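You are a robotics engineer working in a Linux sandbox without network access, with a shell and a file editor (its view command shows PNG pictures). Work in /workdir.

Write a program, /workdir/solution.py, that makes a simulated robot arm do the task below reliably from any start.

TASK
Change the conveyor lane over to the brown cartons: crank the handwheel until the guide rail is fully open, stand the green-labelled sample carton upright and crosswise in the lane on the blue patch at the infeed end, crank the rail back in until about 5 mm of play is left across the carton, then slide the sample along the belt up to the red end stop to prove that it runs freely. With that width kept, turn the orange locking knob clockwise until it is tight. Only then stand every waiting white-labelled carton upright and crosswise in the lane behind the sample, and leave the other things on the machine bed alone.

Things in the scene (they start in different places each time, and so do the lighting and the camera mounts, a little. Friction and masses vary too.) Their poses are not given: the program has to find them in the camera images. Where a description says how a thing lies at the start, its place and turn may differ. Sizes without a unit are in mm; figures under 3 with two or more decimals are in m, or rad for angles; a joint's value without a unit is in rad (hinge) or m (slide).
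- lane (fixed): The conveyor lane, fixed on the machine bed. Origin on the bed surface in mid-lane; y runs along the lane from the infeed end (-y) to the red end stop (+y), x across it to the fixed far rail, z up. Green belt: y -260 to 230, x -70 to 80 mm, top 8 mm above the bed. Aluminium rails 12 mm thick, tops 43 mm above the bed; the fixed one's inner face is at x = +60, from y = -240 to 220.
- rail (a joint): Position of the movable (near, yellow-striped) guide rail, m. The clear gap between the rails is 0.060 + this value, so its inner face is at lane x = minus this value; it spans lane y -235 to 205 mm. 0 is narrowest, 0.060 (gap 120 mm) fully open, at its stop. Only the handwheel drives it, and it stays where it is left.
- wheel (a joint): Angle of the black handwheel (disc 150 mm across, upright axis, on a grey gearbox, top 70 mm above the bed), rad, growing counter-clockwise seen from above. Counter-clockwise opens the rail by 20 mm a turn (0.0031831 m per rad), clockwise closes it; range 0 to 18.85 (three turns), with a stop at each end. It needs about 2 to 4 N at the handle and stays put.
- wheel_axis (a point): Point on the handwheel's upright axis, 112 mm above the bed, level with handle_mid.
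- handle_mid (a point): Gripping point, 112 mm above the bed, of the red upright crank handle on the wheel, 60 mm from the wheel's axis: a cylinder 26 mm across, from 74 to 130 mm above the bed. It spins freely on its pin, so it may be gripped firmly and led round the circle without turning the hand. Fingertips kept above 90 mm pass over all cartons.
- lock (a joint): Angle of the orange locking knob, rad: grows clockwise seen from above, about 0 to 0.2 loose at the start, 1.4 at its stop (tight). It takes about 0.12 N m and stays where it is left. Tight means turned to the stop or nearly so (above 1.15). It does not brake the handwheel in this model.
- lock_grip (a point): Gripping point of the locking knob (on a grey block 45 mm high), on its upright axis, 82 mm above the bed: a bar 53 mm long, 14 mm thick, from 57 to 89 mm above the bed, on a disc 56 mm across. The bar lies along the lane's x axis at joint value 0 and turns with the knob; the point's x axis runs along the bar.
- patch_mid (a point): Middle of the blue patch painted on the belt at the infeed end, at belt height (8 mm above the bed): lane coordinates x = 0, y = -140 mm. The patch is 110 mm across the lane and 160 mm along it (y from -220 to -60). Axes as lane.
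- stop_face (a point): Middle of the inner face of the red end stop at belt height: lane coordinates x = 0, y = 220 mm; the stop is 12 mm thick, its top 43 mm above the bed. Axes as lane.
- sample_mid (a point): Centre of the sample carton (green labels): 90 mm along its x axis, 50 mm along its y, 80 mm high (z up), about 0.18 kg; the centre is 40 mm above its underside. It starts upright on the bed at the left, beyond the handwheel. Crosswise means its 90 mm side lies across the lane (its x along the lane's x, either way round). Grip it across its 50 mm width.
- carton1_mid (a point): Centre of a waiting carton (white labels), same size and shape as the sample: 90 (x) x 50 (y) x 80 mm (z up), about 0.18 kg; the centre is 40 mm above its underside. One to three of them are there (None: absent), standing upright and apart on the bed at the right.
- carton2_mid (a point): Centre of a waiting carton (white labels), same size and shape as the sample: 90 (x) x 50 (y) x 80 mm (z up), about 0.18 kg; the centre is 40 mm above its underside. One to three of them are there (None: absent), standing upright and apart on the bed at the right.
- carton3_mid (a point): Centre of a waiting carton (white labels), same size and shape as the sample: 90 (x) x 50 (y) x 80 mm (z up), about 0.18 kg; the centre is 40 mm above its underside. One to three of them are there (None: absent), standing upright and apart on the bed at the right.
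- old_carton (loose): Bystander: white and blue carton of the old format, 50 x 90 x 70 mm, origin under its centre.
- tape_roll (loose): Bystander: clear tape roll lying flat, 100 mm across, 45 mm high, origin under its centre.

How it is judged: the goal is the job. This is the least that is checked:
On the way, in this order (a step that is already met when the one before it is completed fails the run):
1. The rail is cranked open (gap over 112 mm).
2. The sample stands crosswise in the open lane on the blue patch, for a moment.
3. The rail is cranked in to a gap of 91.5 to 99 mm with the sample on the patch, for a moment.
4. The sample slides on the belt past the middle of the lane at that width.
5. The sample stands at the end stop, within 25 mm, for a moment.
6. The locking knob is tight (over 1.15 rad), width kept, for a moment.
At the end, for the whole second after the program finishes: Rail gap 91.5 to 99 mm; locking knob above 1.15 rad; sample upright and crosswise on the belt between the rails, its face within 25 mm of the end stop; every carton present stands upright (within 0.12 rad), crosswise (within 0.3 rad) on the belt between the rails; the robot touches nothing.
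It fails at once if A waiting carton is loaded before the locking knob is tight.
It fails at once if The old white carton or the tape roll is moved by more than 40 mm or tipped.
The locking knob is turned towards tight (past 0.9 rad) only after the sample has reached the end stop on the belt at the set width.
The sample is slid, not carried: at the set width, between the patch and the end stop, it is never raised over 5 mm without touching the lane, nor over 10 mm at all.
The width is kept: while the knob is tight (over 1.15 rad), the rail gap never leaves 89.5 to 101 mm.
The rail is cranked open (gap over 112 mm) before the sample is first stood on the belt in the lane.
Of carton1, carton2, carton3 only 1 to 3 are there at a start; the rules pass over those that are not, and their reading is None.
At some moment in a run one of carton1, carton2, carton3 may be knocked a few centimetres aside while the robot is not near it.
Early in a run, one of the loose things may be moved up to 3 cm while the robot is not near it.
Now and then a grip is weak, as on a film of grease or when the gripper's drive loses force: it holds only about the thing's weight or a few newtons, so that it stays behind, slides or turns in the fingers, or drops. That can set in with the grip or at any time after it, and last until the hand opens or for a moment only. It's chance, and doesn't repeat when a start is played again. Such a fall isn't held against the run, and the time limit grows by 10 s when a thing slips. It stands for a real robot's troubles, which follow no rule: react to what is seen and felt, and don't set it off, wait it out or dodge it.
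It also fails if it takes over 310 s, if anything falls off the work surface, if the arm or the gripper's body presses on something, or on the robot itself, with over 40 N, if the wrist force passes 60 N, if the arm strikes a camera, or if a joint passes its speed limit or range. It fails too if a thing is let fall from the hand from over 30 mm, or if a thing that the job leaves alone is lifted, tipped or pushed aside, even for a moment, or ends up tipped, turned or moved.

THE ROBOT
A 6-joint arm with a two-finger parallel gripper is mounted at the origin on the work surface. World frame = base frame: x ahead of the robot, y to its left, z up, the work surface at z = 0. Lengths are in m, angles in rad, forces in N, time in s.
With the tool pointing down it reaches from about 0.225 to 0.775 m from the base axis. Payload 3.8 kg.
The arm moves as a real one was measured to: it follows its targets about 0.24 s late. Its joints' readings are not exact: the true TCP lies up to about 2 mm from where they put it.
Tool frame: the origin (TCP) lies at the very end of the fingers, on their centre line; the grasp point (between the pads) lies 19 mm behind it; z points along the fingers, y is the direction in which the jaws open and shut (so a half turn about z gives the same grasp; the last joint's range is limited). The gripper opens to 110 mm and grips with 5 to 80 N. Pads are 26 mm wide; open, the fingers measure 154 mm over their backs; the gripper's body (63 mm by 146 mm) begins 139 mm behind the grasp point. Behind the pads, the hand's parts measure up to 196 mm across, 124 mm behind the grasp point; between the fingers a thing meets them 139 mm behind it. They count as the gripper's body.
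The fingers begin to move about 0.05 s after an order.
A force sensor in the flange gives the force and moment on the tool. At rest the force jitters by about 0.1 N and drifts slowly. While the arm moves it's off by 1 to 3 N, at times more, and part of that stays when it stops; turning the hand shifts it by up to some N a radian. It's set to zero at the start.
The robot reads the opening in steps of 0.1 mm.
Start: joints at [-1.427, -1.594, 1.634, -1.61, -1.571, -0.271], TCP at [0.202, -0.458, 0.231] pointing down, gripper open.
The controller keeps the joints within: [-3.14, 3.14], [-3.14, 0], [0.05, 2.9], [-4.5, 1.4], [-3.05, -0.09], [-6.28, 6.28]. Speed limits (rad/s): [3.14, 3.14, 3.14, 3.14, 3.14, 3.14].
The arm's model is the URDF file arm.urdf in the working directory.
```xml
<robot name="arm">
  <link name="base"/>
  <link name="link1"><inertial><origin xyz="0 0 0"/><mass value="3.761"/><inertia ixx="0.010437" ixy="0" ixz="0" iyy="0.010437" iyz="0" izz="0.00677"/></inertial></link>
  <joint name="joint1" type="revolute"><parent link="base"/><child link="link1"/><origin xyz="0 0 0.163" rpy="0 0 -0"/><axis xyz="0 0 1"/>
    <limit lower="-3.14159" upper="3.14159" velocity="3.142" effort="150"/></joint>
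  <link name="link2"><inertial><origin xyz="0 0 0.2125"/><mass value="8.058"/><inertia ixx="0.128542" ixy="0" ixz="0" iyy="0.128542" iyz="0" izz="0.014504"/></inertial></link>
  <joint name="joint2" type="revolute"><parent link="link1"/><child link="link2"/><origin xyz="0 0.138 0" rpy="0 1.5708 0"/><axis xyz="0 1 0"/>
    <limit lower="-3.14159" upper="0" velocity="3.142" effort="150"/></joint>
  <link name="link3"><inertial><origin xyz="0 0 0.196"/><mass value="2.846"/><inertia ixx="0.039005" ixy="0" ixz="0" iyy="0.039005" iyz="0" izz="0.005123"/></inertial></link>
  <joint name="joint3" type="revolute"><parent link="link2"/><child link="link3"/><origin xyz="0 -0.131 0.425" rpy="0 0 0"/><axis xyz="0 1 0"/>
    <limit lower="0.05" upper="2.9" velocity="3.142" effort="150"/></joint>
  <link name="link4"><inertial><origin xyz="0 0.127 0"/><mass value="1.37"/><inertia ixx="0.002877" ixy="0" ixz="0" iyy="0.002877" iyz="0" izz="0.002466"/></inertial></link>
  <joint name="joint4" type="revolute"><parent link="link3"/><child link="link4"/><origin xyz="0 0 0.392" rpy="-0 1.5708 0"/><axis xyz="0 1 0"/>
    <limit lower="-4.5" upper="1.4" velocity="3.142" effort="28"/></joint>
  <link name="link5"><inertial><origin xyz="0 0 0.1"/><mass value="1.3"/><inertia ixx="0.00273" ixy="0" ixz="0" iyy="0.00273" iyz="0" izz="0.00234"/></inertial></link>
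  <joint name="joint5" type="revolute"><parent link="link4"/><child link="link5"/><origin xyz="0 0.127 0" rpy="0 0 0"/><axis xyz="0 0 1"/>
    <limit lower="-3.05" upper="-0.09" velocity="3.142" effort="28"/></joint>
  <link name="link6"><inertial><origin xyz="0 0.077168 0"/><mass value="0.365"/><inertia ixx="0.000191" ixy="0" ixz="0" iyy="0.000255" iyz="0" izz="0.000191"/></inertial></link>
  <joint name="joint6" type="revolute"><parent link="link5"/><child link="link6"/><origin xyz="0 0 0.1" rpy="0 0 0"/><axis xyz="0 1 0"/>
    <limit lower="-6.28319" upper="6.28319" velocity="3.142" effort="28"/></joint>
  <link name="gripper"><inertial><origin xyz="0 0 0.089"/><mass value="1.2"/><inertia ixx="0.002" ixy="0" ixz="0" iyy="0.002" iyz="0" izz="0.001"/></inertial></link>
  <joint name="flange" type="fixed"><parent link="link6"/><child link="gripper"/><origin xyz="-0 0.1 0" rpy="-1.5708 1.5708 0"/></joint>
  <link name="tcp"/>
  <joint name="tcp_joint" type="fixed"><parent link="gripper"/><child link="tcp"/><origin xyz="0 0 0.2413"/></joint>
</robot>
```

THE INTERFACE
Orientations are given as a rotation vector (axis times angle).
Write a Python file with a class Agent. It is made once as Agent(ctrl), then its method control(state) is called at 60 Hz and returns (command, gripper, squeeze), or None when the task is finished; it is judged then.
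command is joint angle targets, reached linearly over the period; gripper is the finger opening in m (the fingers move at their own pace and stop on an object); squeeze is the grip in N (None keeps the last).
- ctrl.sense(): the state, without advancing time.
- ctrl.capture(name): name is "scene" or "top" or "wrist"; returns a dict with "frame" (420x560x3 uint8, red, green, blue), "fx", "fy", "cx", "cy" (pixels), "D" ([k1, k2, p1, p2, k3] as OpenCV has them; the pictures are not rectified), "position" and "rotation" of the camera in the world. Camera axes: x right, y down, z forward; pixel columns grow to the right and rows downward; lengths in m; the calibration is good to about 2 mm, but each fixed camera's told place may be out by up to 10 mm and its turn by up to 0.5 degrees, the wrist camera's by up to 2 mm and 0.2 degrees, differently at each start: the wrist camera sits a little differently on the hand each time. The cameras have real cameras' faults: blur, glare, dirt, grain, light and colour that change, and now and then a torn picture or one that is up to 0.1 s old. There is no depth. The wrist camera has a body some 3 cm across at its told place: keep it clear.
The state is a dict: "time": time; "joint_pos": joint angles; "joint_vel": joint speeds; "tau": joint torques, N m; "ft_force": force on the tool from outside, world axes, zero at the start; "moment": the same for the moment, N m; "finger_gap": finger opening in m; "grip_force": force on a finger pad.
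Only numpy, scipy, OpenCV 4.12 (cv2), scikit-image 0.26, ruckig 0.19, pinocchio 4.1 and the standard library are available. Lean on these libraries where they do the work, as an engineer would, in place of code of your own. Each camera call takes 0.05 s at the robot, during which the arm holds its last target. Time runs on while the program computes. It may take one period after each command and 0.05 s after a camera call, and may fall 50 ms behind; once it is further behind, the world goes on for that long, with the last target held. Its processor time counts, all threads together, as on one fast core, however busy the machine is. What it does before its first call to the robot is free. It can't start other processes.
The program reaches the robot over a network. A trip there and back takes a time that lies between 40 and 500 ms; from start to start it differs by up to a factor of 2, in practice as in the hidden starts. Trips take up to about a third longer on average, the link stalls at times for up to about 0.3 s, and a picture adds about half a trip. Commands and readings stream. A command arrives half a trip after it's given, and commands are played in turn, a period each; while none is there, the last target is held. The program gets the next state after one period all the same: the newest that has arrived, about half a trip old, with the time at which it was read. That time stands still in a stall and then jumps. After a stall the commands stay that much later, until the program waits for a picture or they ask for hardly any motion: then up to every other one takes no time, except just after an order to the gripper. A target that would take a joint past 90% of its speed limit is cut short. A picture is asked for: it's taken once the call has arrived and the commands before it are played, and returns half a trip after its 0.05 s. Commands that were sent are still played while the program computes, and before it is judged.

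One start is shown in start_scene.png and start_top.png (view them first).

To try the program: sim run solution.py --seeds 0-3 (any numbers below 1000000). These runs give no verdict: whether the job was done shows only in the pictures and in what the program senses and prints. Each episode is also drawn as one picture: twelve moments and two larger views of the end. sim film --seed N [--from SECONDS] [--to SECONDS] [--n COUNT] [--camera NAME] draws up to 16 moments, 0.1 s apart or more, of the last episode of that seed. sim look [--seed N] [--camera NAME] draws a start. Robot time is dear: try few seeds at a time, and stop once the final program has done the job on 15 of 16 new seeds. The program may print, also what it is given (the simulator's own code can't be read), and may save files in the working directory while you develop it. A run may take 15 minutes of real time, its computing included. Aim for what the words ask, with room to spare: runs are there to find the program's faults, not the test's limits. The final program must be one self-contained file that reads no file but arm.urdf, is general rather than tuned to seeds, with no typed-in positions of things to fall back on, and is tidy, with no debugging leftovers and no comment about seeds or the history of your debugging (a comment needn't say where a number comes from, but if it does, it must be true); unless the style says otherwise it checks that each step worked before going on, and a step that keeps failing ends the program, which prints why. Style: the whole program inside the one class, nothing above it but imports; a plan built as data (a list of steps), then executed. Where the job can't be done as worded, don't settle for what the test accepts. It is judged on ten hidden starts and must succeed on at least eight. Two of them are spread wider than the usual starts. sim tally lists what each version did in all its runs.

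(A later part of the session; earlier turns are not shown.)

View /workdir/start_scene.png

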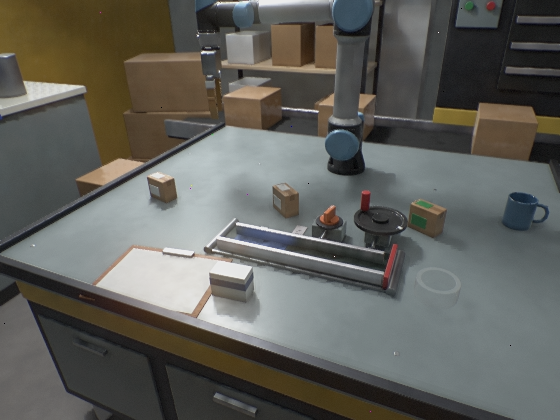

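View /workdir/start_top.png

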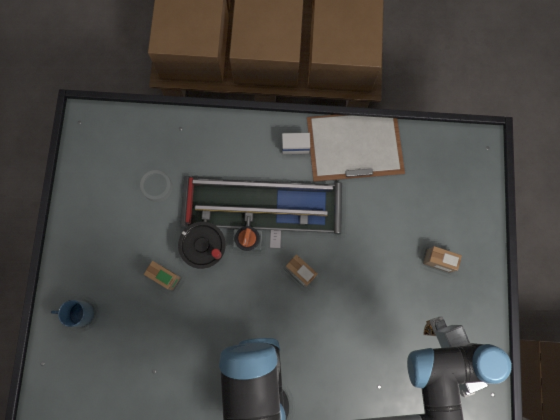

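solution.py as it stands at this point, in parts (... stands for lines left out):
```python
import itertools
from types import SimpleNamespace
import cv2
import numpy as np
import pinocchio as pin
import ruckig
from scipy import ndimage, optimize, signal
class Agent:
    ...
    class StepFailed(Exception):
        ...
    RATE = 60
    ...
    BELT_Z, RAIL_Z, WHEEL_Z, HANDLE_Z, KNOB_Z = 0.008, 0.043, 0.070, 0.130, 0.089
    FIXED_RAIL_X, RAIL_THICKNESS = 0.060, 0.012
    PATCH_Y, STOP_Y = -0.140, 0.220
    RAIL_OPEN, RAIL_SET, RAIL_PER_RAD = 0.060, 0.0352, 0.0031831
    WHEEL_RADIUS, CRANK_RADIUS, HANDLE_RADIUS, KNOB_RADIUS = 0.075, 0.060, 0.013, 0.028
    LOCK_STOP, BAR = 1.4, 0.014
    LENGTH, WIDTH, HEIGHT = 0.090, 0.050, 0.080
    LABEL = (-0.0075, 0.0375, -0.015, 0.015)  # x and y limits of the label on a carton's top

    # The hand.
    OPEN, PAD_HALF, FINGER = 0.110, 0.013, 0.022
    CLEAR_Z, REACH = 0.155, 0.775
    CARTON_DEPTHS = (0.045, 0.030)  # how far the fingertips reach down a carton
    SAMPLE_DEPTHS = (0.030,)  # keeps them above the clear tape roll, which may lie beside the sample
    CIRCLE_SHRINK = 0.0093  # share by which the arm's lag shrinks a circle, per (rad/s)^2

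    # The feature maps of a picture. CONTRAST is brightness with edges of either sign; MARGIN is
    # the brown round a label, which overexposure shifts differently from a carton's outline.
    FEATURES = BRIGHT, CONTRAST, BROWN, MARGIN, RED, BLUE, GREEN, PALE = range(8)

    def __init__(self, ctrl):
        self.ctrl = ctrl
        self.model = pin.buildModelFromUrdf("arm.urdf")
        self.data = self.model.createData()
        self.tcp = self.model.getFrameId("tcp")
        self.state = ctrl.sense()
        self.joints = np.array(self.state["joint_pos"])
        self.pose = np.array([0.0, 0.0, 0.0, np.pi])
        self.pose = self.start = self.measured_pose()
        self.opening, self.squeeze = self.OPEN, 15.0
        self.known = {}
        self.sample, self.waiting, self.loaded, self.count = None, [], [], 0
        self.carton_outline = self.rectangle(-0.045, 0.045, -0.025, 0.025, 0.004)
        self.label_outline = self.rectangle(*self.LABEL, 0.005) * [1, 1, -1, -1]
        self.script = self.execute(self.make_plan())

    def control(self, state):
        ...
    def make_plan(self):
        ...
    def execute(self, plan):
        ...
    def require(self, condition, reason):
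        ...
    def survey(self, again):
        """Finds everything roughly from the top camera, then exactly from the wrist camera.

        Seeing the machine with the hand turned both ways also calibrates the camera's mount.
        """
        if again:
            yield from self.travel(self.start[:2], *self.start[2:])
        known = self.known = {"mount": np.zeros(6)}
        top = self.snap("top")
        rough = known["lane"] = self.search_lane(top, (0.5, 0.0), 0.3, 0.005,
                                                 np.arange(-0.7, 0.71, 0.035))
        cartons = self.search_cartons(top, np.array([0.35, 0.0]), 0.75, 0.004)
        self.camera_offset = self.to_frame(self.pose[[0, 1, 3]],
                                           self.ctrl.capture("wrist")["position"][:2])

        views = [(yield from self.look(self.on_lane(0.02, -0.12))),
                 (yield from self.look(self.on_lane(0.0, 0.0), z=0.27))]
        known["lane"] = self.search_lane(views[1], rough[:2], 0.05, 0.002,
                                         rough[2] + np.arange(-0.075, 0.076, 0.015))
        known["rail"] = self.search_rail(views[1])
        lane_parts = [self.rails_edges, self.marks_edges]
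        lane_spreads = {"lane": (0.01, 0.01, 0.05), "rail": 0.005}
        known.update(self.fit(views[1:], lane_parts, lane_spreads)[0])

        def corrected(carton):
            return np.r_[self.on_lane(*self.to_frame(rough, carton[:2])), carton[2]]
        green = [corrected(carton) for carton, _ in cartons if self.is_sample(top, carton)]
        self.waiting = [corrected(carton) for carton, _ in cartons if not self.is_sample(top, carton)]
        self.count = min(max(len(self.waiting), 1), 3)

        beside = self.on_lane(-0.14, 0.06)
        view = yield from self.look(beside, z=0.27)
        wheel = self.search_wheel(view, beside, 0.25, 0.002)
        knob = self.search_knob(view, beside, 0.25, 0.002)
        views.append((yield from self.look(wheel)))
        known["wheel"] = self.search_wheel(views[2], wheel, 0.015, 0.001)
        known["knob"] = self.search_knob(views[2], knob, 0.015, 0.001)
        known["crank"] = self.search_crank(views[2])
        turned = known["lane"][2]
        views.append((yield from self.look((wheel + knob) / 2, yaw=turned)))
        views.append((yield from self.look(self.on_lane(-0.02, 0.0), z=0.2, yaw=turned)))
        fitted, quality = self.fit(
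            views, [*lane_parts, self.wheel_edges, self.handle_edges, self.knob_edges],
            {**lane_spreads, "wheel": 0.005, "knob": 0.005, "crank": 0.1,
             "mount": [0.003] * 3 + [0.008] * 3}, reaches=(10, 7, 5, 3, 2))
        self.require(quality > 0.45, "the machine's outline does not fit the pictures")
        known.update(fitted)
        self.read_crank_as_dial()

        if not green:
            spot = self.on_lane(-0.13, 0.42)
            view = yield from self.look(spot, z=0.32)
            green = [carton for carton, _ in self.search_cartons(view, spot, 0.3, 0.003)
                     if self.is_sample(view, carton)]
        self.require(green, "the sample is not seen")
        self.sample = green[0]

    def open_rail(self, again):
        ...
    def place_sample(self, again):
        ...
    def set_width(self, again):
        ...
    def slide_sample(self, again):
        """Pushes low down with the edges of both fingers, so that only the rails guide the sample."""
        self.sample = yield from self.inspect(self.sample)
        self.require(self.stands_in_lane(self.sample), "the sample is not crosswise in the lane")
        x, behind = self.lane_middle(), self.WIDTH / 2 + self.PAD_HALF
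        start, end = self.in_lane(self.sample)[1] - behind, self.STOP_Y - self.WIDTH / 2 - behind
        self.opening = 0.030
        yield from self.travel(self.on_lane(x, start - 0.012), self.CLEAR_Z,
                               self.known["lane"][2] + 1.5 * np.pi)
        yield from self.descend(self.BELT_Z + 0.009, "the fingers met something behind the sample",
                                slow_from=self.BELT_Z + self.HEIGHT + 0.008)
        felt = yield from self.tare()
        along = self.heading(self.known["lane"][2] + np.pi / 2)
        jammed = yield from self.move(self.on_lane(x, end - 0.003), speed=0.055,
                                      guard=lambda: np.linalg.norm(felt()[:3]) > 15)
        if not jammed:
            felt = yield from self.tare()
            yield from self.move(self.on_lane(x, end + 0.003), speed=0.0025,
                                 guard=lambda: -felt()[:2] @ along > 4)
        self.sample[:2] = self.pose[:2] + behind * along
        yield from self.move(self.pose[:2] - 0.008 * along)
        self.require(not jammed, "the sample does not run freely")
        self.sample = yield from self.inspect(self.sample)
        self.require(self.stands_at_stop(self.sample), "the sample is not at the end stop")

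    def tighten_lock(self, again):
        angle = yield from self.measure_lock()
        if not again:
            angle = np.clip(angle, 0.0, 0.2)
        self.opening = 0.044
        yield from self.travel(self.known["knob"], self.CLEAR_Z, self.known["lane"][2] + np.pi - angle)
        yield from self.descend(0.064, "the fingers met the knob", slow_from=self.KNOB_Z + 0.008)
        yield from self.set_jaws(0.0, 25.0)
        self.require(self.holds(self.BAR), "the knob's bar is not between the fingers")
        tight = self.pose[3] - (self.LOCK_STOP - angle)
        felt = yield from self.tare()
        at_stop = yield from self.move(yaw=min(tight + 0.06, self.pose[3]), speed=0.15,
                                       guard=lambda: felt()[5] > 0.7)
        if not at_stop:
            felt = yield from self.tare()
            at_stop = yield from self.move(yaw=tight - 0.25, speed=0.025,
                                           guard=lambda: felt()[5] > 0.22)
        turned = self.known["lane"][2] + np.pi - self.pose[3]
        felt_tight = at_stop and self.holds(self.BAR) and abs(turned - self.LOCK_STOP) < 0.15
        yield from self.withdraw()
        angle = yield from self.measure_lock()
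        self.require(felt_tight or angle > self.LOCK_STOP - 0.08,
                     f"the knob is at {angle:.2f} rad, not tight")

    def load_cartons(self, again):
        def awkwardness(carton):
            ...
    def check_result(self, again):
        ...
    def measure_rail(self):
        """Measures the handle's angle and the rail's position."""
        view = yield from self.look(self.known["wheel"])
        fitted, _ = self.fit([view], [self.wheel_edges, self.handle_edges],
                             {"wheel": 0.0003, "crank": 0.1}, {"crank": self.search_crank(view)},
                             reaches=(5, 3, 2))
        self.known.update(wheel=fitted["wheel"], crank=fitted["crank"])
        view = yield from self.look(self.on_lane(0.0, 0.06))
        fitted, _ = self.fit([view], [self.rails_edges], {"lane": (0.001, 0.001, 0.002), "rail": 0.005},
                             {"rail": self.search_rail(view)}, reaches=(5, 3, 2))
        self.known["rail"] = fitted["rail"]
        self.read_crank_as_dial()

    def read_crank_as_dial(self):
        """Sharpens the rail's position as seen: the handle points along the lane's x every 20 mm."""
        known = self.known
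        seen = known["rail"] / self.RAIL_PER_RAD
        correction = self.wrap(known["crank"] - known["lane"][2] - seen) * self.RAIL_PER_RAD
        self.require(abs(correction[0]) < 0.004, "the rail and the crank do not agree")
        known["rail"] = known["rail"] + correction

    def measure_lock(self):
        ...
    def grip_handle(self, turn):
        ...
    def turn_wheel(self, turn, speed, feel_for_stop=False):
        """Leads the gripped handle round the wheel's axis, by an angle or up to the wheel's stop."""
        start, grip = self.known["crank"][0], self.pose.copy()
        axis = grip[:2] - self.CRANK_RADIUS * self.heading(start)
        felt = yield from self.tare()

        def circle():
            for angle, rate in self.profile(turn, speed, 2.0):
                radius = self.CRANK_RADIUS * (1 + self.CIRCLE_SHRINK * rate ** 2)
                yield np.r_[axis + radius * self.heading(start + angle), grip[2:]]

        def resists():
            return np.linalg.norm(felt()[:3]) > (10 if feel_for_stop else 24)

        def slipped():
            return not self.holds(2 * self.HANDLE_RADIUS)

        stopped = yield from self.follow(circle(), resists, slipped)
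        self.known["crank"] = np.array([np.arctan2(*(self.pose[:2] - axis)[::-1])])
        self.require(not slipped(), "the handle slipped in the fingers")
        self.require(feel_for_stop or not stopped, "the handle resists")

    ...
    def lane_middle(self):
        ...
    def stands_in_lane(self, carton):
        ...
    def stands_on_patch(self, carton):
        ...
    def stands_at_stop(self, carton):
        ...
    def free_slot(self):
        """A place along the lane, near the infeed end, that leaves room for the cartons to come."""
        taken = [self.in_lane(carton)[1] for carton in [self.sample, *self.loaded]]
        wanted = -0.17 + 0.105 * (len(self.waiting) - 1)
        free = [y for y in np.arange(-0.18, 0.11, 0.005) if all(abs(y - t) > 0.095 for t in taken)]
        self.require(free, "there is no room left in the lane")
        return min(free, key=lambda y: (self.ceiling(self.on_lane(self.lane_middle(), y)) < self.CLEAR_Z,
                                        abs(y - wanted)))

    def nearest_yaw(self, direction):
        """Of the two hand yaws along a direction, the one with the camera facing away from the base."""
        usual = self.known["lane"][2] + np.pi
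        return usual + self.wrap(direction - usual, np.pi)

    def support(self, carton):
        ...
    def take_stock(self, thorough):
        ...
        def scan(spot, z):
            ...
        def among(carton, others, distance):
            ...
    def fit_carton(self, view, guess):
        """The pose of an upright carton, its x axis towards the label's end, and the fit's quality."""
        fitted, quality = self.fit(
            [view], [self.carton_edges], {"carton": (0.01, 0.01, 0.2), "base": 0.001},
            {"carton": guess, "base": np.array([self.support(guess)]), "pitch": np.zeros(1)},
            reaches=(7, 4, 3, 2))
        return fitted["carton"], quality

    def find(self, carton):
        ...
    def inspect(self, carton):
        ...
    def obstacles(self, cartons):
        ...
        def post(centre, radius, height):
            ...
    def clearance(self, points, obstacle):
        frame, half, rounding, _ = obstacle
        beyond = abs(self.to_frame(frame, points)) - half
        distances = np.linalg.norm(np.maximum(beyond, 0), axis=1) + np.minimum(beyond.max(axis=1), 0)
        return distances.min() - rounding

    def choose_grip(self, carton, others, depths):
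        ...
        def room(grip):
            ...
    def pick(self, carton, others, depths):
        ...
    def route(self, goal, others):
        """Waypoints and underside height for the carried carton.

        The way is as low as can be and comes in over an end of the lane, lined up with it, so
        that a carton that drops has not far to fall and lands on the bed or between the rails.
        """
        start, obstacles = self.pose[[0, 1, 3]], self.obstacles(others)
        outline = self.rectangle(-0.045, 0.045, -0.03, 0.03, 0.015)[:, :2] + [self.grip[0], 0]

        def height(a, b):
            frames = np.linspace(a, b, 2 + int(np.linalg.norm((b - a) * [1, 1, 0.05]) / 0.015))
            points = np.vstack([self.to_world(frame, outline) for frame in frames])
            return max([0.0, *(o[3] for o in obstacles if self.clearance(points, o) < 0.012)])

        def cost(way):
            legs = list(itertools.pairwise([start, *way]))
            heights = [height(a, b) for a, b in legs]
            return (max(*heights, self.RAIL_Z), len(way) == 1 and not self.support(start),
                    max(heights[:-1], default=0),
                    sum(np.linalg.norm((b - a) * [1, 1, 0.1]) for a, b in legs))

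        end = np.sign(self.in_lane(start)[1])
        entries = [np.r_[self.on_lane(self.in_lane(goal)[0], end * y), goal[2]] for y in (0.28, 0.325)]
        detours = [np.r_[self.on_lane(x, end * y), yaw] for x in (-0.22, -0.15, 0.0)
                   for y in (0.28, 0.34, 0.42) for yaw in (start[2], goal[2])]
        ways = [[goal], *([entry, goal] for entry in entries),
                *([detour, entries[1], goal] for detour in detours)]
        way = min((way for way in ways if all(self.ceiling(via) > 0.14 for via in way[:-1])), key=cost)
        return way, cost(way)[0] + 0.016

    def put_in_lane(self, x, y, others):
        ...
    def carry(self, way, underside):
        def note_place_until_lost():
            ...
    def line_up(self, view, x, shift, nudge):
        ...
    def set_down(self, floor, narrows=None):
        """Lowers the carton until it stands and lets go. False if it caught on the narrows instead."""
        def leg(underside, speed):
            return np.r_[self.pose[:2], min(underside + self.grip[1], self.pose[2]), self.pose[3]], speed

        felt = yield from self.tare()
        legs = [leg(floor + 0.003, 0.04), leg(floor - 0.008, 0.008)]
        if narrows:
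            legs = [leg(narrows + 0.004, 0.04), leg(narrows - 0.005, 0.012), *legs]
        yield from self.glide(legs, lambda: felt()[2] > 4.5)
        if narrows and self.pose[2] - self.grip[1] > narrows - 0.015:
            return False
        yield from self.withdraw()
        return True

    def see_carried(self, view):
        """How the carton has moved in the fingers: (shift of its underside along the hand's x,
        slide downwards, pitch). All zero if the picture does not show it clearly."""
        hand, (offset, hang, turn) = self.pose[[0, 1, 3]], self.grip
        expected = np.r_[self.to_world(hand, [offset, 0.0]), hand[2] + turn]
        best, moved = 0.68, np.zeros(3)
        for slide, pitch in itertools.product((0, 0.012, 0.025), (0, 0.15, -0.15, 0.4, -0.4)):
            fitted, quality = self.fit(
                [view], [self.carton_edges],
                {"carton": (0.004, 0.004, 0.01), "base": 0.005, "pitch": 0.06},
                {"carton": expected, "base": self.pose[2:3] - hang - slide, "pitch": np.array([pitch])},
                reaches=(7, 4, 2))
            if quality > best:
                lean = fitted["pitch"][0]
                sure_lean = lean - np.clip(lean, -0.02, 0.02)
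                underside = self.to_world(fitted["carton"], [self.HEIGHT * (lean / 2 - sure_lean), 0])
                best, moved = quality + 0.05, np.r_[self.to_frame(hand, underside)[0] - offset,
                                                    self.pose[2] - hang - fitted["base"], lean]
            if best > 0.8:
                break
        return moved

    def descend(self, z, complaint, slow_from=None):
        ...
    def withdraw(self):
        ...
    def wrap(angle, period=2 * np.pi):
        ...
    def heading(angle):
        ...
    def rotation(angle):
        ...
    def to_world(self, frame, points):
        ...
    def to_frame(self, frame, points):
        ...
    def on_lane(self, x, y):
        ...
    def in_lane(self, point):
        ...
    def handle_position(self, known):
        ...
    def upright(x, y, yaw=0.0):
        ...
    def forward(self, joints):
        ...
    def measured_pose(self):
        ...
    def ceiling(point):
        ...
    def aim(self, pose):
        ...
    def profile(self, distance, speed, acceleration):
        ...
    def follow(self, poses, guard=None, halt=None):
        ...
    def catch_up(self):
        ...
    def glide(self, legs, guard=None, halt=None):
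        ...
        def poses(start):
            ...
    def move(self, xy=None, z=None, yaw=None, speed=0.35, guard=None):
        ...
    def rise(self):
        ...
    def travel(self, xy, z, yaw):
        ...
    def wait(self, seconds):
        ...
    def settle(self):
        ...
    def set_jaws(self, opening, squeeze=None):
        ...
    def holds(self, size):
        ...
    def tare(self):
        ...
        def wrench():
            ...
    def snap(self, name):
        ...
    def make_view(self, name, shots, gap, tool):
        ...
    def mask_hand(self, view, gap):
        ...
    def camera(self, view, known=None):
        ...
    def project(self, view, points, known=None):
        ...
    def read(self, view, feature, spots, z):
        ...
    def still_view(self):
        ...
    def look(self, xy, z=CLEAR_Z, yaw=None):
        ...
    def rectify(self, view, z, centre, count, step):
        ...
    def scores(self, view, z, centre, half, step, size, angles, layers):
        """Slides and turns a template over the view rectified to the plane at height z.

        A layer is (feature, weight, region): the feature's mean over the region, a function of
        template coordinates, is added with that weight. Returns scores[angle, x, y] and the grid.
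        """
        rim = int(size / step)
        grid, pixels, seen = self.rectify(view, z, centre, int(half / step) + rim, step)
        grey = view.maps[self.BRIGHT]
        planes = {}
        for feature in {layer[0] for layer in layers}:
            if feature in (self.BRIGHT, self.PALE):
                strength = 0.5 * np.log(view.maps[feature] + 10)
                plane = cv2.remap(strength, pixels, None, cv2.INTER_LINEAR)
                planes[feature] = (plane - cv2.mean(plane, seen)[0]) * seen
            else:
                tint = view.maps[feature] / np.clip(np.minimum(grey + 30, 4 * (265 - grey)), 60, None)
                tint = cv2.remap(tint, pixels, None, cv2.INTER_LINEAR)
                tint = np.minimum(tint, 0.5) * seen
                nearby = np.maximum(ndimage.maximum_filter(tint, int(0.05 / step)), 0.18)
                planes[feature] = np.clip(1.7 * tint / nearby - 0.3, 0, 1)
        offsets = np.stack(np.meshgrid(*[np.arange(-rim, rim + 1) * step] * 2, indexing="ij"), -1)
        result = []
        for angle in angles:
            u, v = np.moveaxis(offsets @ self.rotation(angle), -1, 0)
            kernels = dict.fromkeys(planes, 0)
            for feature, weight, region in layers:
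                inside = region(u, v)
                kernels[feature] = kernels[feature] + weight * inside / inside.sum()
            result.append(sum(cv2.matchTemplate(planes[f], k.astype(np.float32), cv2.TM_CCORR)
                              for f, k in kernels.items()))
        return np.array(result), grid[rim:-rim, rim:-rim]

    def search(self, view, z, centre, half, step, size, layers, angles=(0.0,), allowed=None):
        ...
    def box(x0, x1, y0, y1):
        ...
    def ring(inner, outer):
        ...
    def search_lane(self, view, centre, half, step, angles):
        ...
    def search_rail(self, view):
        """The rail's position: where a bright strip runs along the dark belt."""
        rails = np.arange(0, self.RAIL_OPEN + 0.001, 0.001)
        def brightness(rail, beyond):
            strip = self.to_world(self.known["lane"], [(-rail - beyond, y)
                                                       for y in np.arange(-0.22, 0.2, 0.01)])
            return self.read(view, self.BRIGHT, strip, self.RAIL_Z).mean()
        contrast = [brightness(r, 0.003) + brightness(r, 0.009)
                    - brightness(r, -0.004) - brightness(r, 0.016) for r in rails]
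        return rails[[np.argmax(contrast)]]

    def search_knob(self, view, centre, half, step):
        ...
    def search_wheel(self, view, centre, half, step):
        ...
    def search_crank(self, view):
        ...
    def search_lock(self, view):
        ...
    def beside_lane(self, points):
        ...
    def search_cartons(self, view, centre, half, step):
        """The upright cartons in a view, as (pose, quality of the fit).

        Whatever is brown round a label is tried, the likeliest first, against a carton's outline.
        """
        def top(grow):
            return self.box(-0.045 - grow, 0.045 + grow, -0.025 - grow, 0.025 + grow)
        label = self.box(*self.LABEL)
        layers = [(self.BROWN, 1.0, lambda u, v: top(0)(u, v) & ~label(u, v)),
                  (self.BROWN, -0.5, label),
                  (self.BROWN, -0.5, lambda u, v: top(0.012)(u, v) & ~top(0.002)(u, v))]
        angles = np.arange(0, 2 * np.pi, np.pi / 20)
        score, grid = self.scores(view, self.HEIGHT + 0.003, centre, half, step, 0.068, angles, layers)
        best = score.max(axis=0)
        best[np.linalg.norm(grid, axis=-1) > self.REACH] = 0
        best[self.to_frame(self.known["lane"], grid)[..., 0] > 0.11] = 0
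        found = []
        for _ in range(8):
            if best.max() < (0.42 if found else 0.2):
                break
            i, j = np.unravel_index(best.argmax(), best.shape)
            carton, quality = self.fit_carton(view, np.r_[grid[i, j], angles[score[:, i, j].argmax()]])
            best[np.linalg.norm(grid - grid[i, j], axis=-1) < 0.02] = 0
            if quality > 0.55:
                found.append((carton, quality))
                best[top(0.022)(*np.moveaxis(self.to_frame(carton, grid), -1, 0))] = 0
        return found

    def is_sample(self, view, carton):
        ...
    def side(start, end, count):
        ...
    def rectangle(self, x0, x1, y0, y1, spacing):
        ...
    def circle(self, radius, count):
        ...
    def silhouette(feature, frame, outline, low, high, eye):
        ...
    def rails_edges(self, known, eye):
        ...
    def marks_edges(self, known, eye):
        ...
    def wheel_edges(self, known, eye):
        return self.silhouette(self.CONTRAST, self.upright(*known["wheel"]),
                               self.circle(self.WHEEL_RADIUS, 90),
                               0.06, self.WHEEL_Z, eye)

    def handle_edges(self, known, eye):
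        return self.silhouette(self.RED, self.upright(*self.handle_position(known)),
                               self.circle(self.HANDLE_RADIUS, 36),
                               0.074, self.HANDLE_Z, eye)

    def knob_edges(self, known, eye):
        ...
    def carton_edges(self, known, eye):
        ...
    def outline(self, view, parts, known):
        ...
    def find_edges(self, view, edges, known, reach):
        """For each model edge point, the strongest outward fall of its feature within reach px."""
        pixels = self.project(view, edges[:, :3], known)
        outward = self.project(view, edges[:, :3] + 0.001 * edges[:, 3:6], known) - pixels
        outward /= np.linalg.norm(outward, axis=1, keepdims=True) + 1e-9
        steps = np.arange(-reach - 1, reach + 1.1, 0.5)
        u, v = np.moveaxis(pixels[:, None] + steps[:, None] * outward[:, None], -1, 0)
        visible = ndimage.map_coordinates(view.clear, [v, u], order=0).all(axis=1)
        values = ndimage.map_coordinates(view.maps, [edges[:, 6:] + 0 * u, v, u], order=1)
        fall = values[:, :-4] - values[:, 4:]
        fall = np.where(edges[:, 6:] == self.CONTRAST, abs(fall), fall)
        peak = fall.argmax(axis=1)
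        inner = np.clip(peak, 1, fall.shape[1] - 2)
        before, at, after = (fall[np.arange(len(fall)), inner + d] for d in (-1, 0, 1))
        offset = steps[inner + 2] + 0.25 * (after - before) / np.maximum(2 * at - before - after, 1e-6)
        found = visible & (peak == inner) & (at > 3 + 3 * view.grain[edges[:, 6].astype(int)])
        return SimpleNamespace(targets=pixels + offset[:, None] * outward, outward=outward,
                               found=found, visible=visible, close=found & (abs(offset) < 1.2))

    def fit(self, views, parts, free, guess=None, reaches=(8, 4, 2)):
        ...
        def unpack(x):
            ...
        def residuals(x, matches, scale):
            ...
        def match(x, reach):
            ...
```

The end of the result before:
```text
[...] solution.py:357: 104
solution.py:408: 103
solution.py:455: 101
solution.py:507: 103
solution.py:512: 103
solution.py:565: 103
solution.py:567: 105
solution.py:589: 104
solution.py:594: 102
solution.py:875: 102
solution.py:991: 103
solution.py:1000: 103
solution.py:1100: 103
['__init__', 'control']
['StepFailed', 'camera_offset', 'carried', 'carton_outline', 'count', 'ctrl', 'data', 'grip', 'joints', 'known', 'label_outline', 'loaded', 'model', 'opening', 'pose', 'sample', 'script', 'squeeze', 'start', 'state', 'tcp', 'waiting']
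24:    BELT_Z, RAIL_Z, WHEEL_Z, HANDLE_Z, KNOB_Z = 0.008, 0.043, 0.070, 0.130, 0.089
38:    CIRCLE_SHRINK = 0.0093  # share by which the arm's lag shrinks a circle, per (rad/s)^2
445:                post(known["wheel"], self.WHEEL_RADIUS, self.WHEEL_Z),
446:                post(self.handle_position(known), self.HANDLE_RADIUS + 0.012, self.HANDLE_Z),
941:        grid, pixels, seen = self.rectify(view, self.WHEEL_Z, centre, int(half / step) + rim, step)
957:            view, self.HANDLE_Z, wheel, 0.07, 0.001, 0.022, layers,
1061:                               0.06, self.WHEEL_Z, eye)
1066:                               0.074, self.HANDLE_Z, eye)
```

```bash
cd /workdir && cat > dev/e12.py <<'E'
s=open('solution.py').read()
def r(a,b):
    global s
    assert s.count(a)==1,a
    s=s.replace(a,b)
r('# keeps them above the clear tape roll, which may lie beside the sample','# keeps them above the clear tape roll, which may lie close by')
r('''        self.waiting = [corrected(carton) for carton, _ in cartons if not self.is_sample(top, carton)]
''','''        self.waiting = [corrected(carton) for carton, _ in cartons
                        if not self.is_sample(top, carton)]
''')
r('"""Pushes low down with the edges of both fingers, so that only the rails guide the sample."""','"""Pushes low down with both fingers\' edges, so that only the rails guide the sample."""')
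r('''        yield from self.travel(self.known["knob"], self.CLEAR_Z, self.known["lane"][2] + np.pi - angle)
''','''        loose = self.known["lane"][2] + np.pi
        yield from self.travel(self.known["knob"], self.CLEAR_Z, loose - angle)
''')
r('turned = self.known["lane"][2] + np.pi - self.pose[3]','turned = loose - self.pose[3]')
r('''        fitted, _ = self.fit([view], [self.rails_edges], {"lane": (0.001, 0.001, 0.002), "rail": 0.005},
''','''        fitted, _ = self.fit([view], [self.rails_edges],
                             {"lane": (0.001, 0.001, 0.002), "rail": 0.005},
''')
r('"""Sharpens the rail\'s position as seen: the handle points along the lane\'s x every 20 mm."""','"""Sharpens the rail\'s position: the handle points along the lane\'s x every 20 mm."""')
r('"""Leads the gripped handle round the wheel\'s axis, by an angle or up to the wheel\'s stop."""','"""Leads the gripped handle round the wheel\'s axis, by an angle or up to the stop."""')
r('''        return min(free, key=lambda y: (self.ceiling(self.on_lane(self.lane_middle(), y)) < self.CLEAR_Z,
                                        abs(y - wanted)))
''','''        x = self.lane_middle()
        return min(free, key=lambda y: (self.ceiling(self.on_lane(x, y)) < self.CLEAR_Z,
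                                        abs(y - wanted)))
''')
r('"""Of the two hand yaws along a direction, the one with the camera facing away from the base."""','"""Of the two hand yaws along a direction, the one with the camera away from the base."""')
r('"""The pose of an upright carton, its x axis towards the label\'s end, and the fit\'s quality."""','"""An upright carton\'s pose, x towards the label\'s end, and the fit\'s quality."""')
r('''        distances = np.linalg.norm(np.maximum(beyond, 0), axis=1) + np.minimum(beyond.max(axis=1), 0)
        return distances.min() - rounding
''','''        outside = np.linalg.norm(np.maximum(beyond, 0), axis=1)
        return np.min(outside + np.minimum(beyond.max(axis=1), 0)) - rounding
''')
r('''        entries = [np.r_[self.on_lane(self.in_lane(goal)[0], end * y), goal[2]] for y in (0.28, 0.325)]
''','''        entries = [np.r_[self.on_lane(self.in_lane(goal)[0], end * y), goal[2]]
                   for y in (0.28, 0.325)]
''')
r('''        way = min((way for way in ways if all(self.ceiling(via) > 0.14 for via in way[:-1])), key=cost)
''','''        in_reach = [way for way in ways if all(self.ceiling(via) > 0.14 for via in way[:-1])]
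        way = min(in_reach, key=cost)
''')
r('"""Lowers the carton until it stands and lets go. False if it caught on the narrows instead."""','"""Lowers the carton until it stands and lets go. False if it caught on the narrows."""')
r('''            return np.r_[self.pose[:2], min(underside + self.grip[1], self.pose[2]), self.pose[3]], speed
''','''            z = min(underside + self.grip[1], self.pose[2])
            return np.r_[self.pose[:2], z, self.pose[3]], speed
''')
r('''                {"carton": expected, "base": self.pose[2:3] - hang - slide, "pitch": np.array([pitch])},
                reaches=(7, 4, 2))
''','''                {"carton": expected, "base": self.pose[2:3] - hang - slide,
                 "pitch": np.array([pitch])}, reaches=(7, 4, 2))
''')
r('''                underside = self.to_world(fitted["carton"], [self.HEIGHT * (lean / 2 - sure_lean), 0])
''','''                swing = self.HEIGHT * (lean / 2 - sure_lean)
                underside = self.to_world(fitted["carton"], [swing, 0])
''')
r('''                tint = view.maps[feature] / np.clip(np.minimum(grey + 30, 4 * (265 - grey)), 60, None)
                tint = cv2.remap(tint, pixels, None, cv2.INTER_LINEAR)
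''','''                full_tint = np.clip(np.minimum(grey + 30, 4 * (265 - grey)), 60, None)
                tint = cv2.remap(view.maps[feature] / full_tint, pixels, None, cv2.INTER_LINEAR)
''')
r('''        score, grid = self.scores(view, self.HEIGHT + 0.003, centre, half, step, 0.068, angles, layers)
''','''        score, grid = self.scores(view, self.HEIGHT + 0.003, centre, half, step, 0.068,
                                  angles, layers)
''')
r('''            carton, quality = self.fit_carton(view, np.r_[grid[i, j], angles[score[:, i, j].argmax()]])
''','''            guess = np.r_[grid[i, j], angles[score[:, i, j].argmax()]]
            carton, quality = self.fit_carton(view, guess)
''')
r('''        offset = steps[inner + 2] + 0.25 * (after - before) / np.maximum(2 * at - before - after, 1e-6)
''','''        curvature = np.maximum(2 * at - before - after, 1e-6)
        offset = steps[inner + 2] + 0.25 * (after - before) / curvature
''')
r('''        self.known = {}
''','''        self.known, self.camera_offset = {}, None
''')
r('''self.count = None, [], [], 0
''','''self.count = None, [], [], 0
        self.grip, self.carried = None, None
''')
r('''        rails = np.arange(0, self.RAIL_OPEN + 0.001, 0.001)
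        def''','''        rails = np.arange(0, self.RAIL_OPEN + 0.001, 0.001)

        def''')
r('''        return self.silhouette(self.CONTRAST, self.upright(*known["wheel"]),
                               self.circle(self.WHEEL_RADIUS, 90),
                               0.06''','''        return self.silhouette(self.CONTRAST, self.upright(*known["wheel"]),
                               self.circle(self.WHEEL_RADIUS, 90), 0.06''')
r('''self.circle(self.HANDLE_RADIUS, 36),
                               0.074''','''self.circle(self.HANDLE_RADIUS, 36), 0.074''')
open('solution.py','w').write(s)
E
python dev/e12.py; awk 'length>100' solution.py; md5sum solution.py; sim run solution.py --seeds 100-103
```

```text
9b0cc50319c8168b915da18bb640a135  solution.py
seed 100: ran (174.27 s, 4.39 s of it while the program computed)
  peaks (forces smoothed over 0.04 s; joint_speed as a share of its limit): {'wrist_N': 17.77, 'joint_speed': 0.72}
  printed:
    Changeover done, 2 carton(s) loaded behind the sample.
seed 101: ran (195.22 s, 5.64 s of it while the program computed)
  peaks (forces smoothed over 0.04 s; joint_speed as a share of its limit): {'wrist_N': 14.44, 'joint_speed': 0.74}
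  printed:
    Changeover done, 3 carton(s) loaded behind the sample.
seed 102: ran (146.99 s, 4.25 s of it while the program computed)
  peaks (forces smoothed over 0.04 s; joint_speed as a share of its limit): {'wrist_N': 14.99, 'joint_speed': 0.7}
  printed:
    Changeover done, 1 carton(s) loaded behind the sample.
seed 103: ran (175.4 s, 4.58 s of it while the program computed)
  peaks (forces smoothed over 0.04 s; joint_speed as a share of its limit): {'wrist_N': 17.14, 'joint_speed': 0.71}
  printed:
    Changeover done, 2 carton(s) loaded behind the sample.
seed 100 drawn, picture: /workdir/pics/film_32_100.png
seed 101 drawn, picture: /workdir/pics/film_32_101.png
seed 102 drawn, picture: /workdir/pics/film_32_102.png
seed 103 drawn, picture: /workdir/pics/film_32_103.png
4 run
```

```bash
cd /workdir && cat > dev/ends.py <<'E'
import cv2,sys,glob,numpy as np,os
ims=[]
for s in sys.argv[1:]:
    f=max(glob.glob(f'pics/film_*_{s}.png'),key=os.path.getmtime); im=cv2.imread(f)
    first=cv2.resize(im[:225,:300],(600,450),interpolation=cv2.INTER_CUBIC); last=cv2.resize(im[450:675,900:],(600,450),interpolation=cv2.INTER_CUBIC)
    row=np.hstack([first[60:400],last[60:400],im[690:1030,:600],im[740:1080,680:1140]]); cv2.putText(row,s,(5,30),0,1,(0,255,255),2); ims.append(row)
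cv2.imwrite('m.png',np.vstack(ims))
E
python dev/ends.py 100 101 102 103
```

View /workdir/m.png

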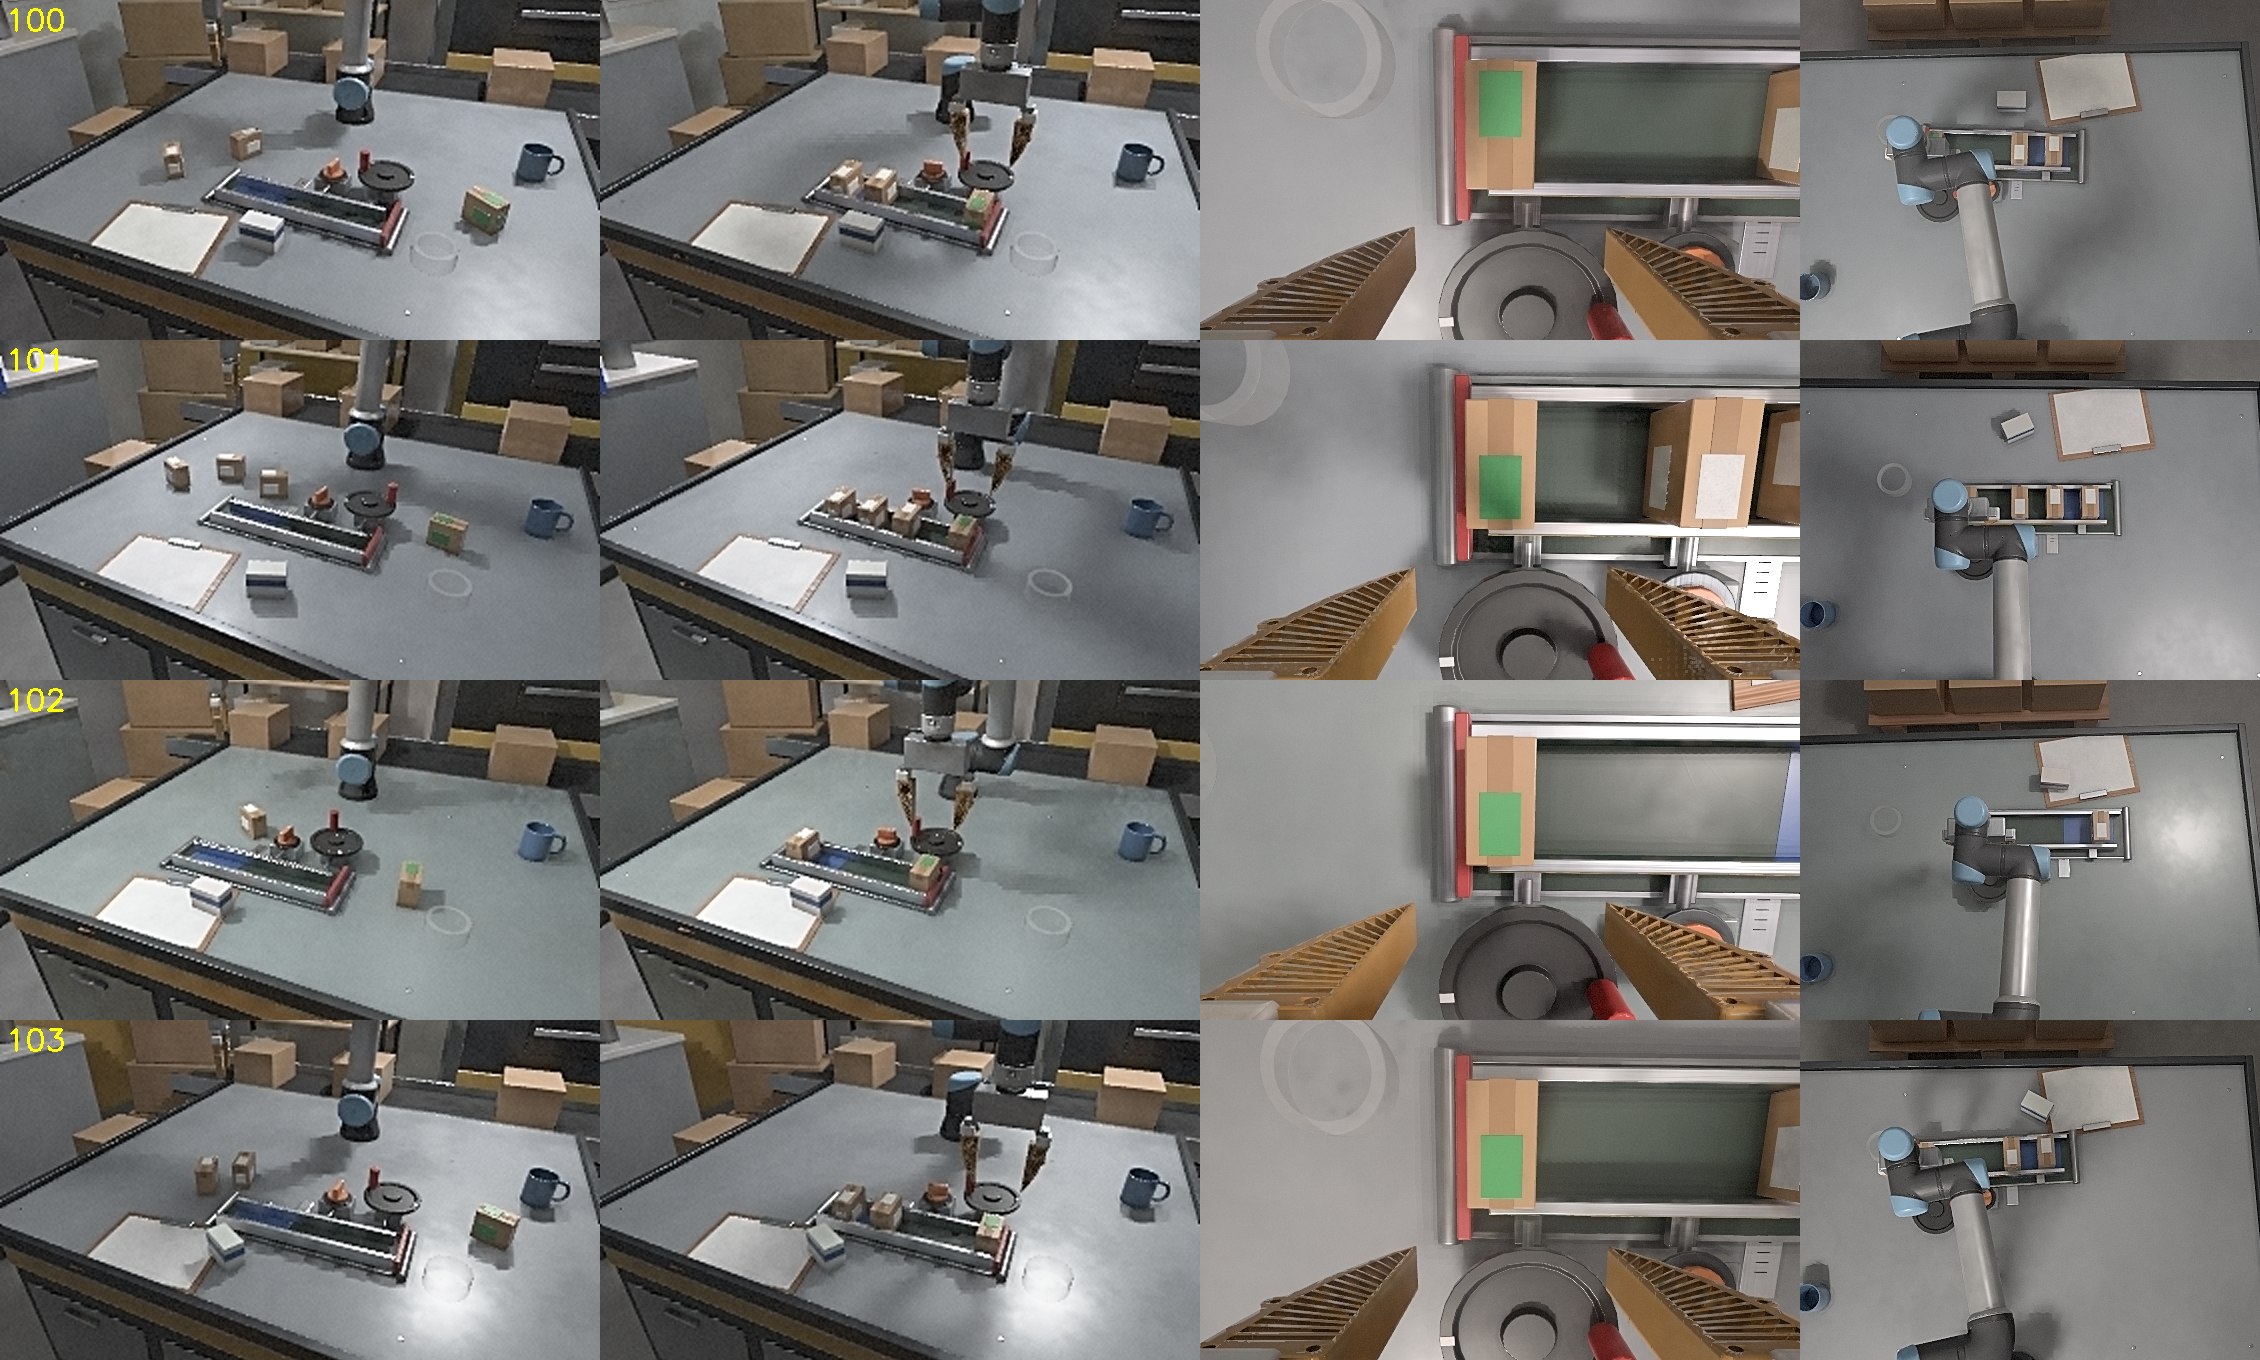

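```bash
cd /workdir && sim run solution.py --seeds 104-107 | grep -v drawn; python dev/ends.py 104 105 106 107
```

View /workdir/m.png

```text
seed 104: ran (155.17 s, 3.4 s of it while the program computed)
  peaks (forces smoothed over 0.04 s; joint_speed as a share of its limit): {'wrist_N': 15.68, 'joint_speed': 0.72}
  printed:
    Changeover done, 1 carton(s) loaded behind the sample.
seed 105: ran (151.71 s, 3.12 s of it while the program computed)
  peaks (forces smoothed over 0.04 s; joint_speed as a share of its limit): {'wrist_N': 14.48, 'joint_speed': 0.71}
  printed:
    Changeover done, 1 carton(s) loaded behind the sample.
seed 106: ran (150.47 s, 3.97 s of it while the program computed)
  peaks (forces smoothed over 0.04 s; joint_speed as a share of its limit): {'wrist_N': 16.51, 'joint_speed': 0.72}
  printed:
    Changeover done, 1 carton(s) loaded behind the sample.
seed 107: ran (213.07 s, 6.66 s of it while the program computed)
  peaks (forces smoothed over 0.04 s; joint_speed as a share of its limit): {'wrist_N': 22.45, 'joint_speed': 0.71}
  printed:
    Changeover done, 3 carton(s) loaded behind the sample.
4 run
```

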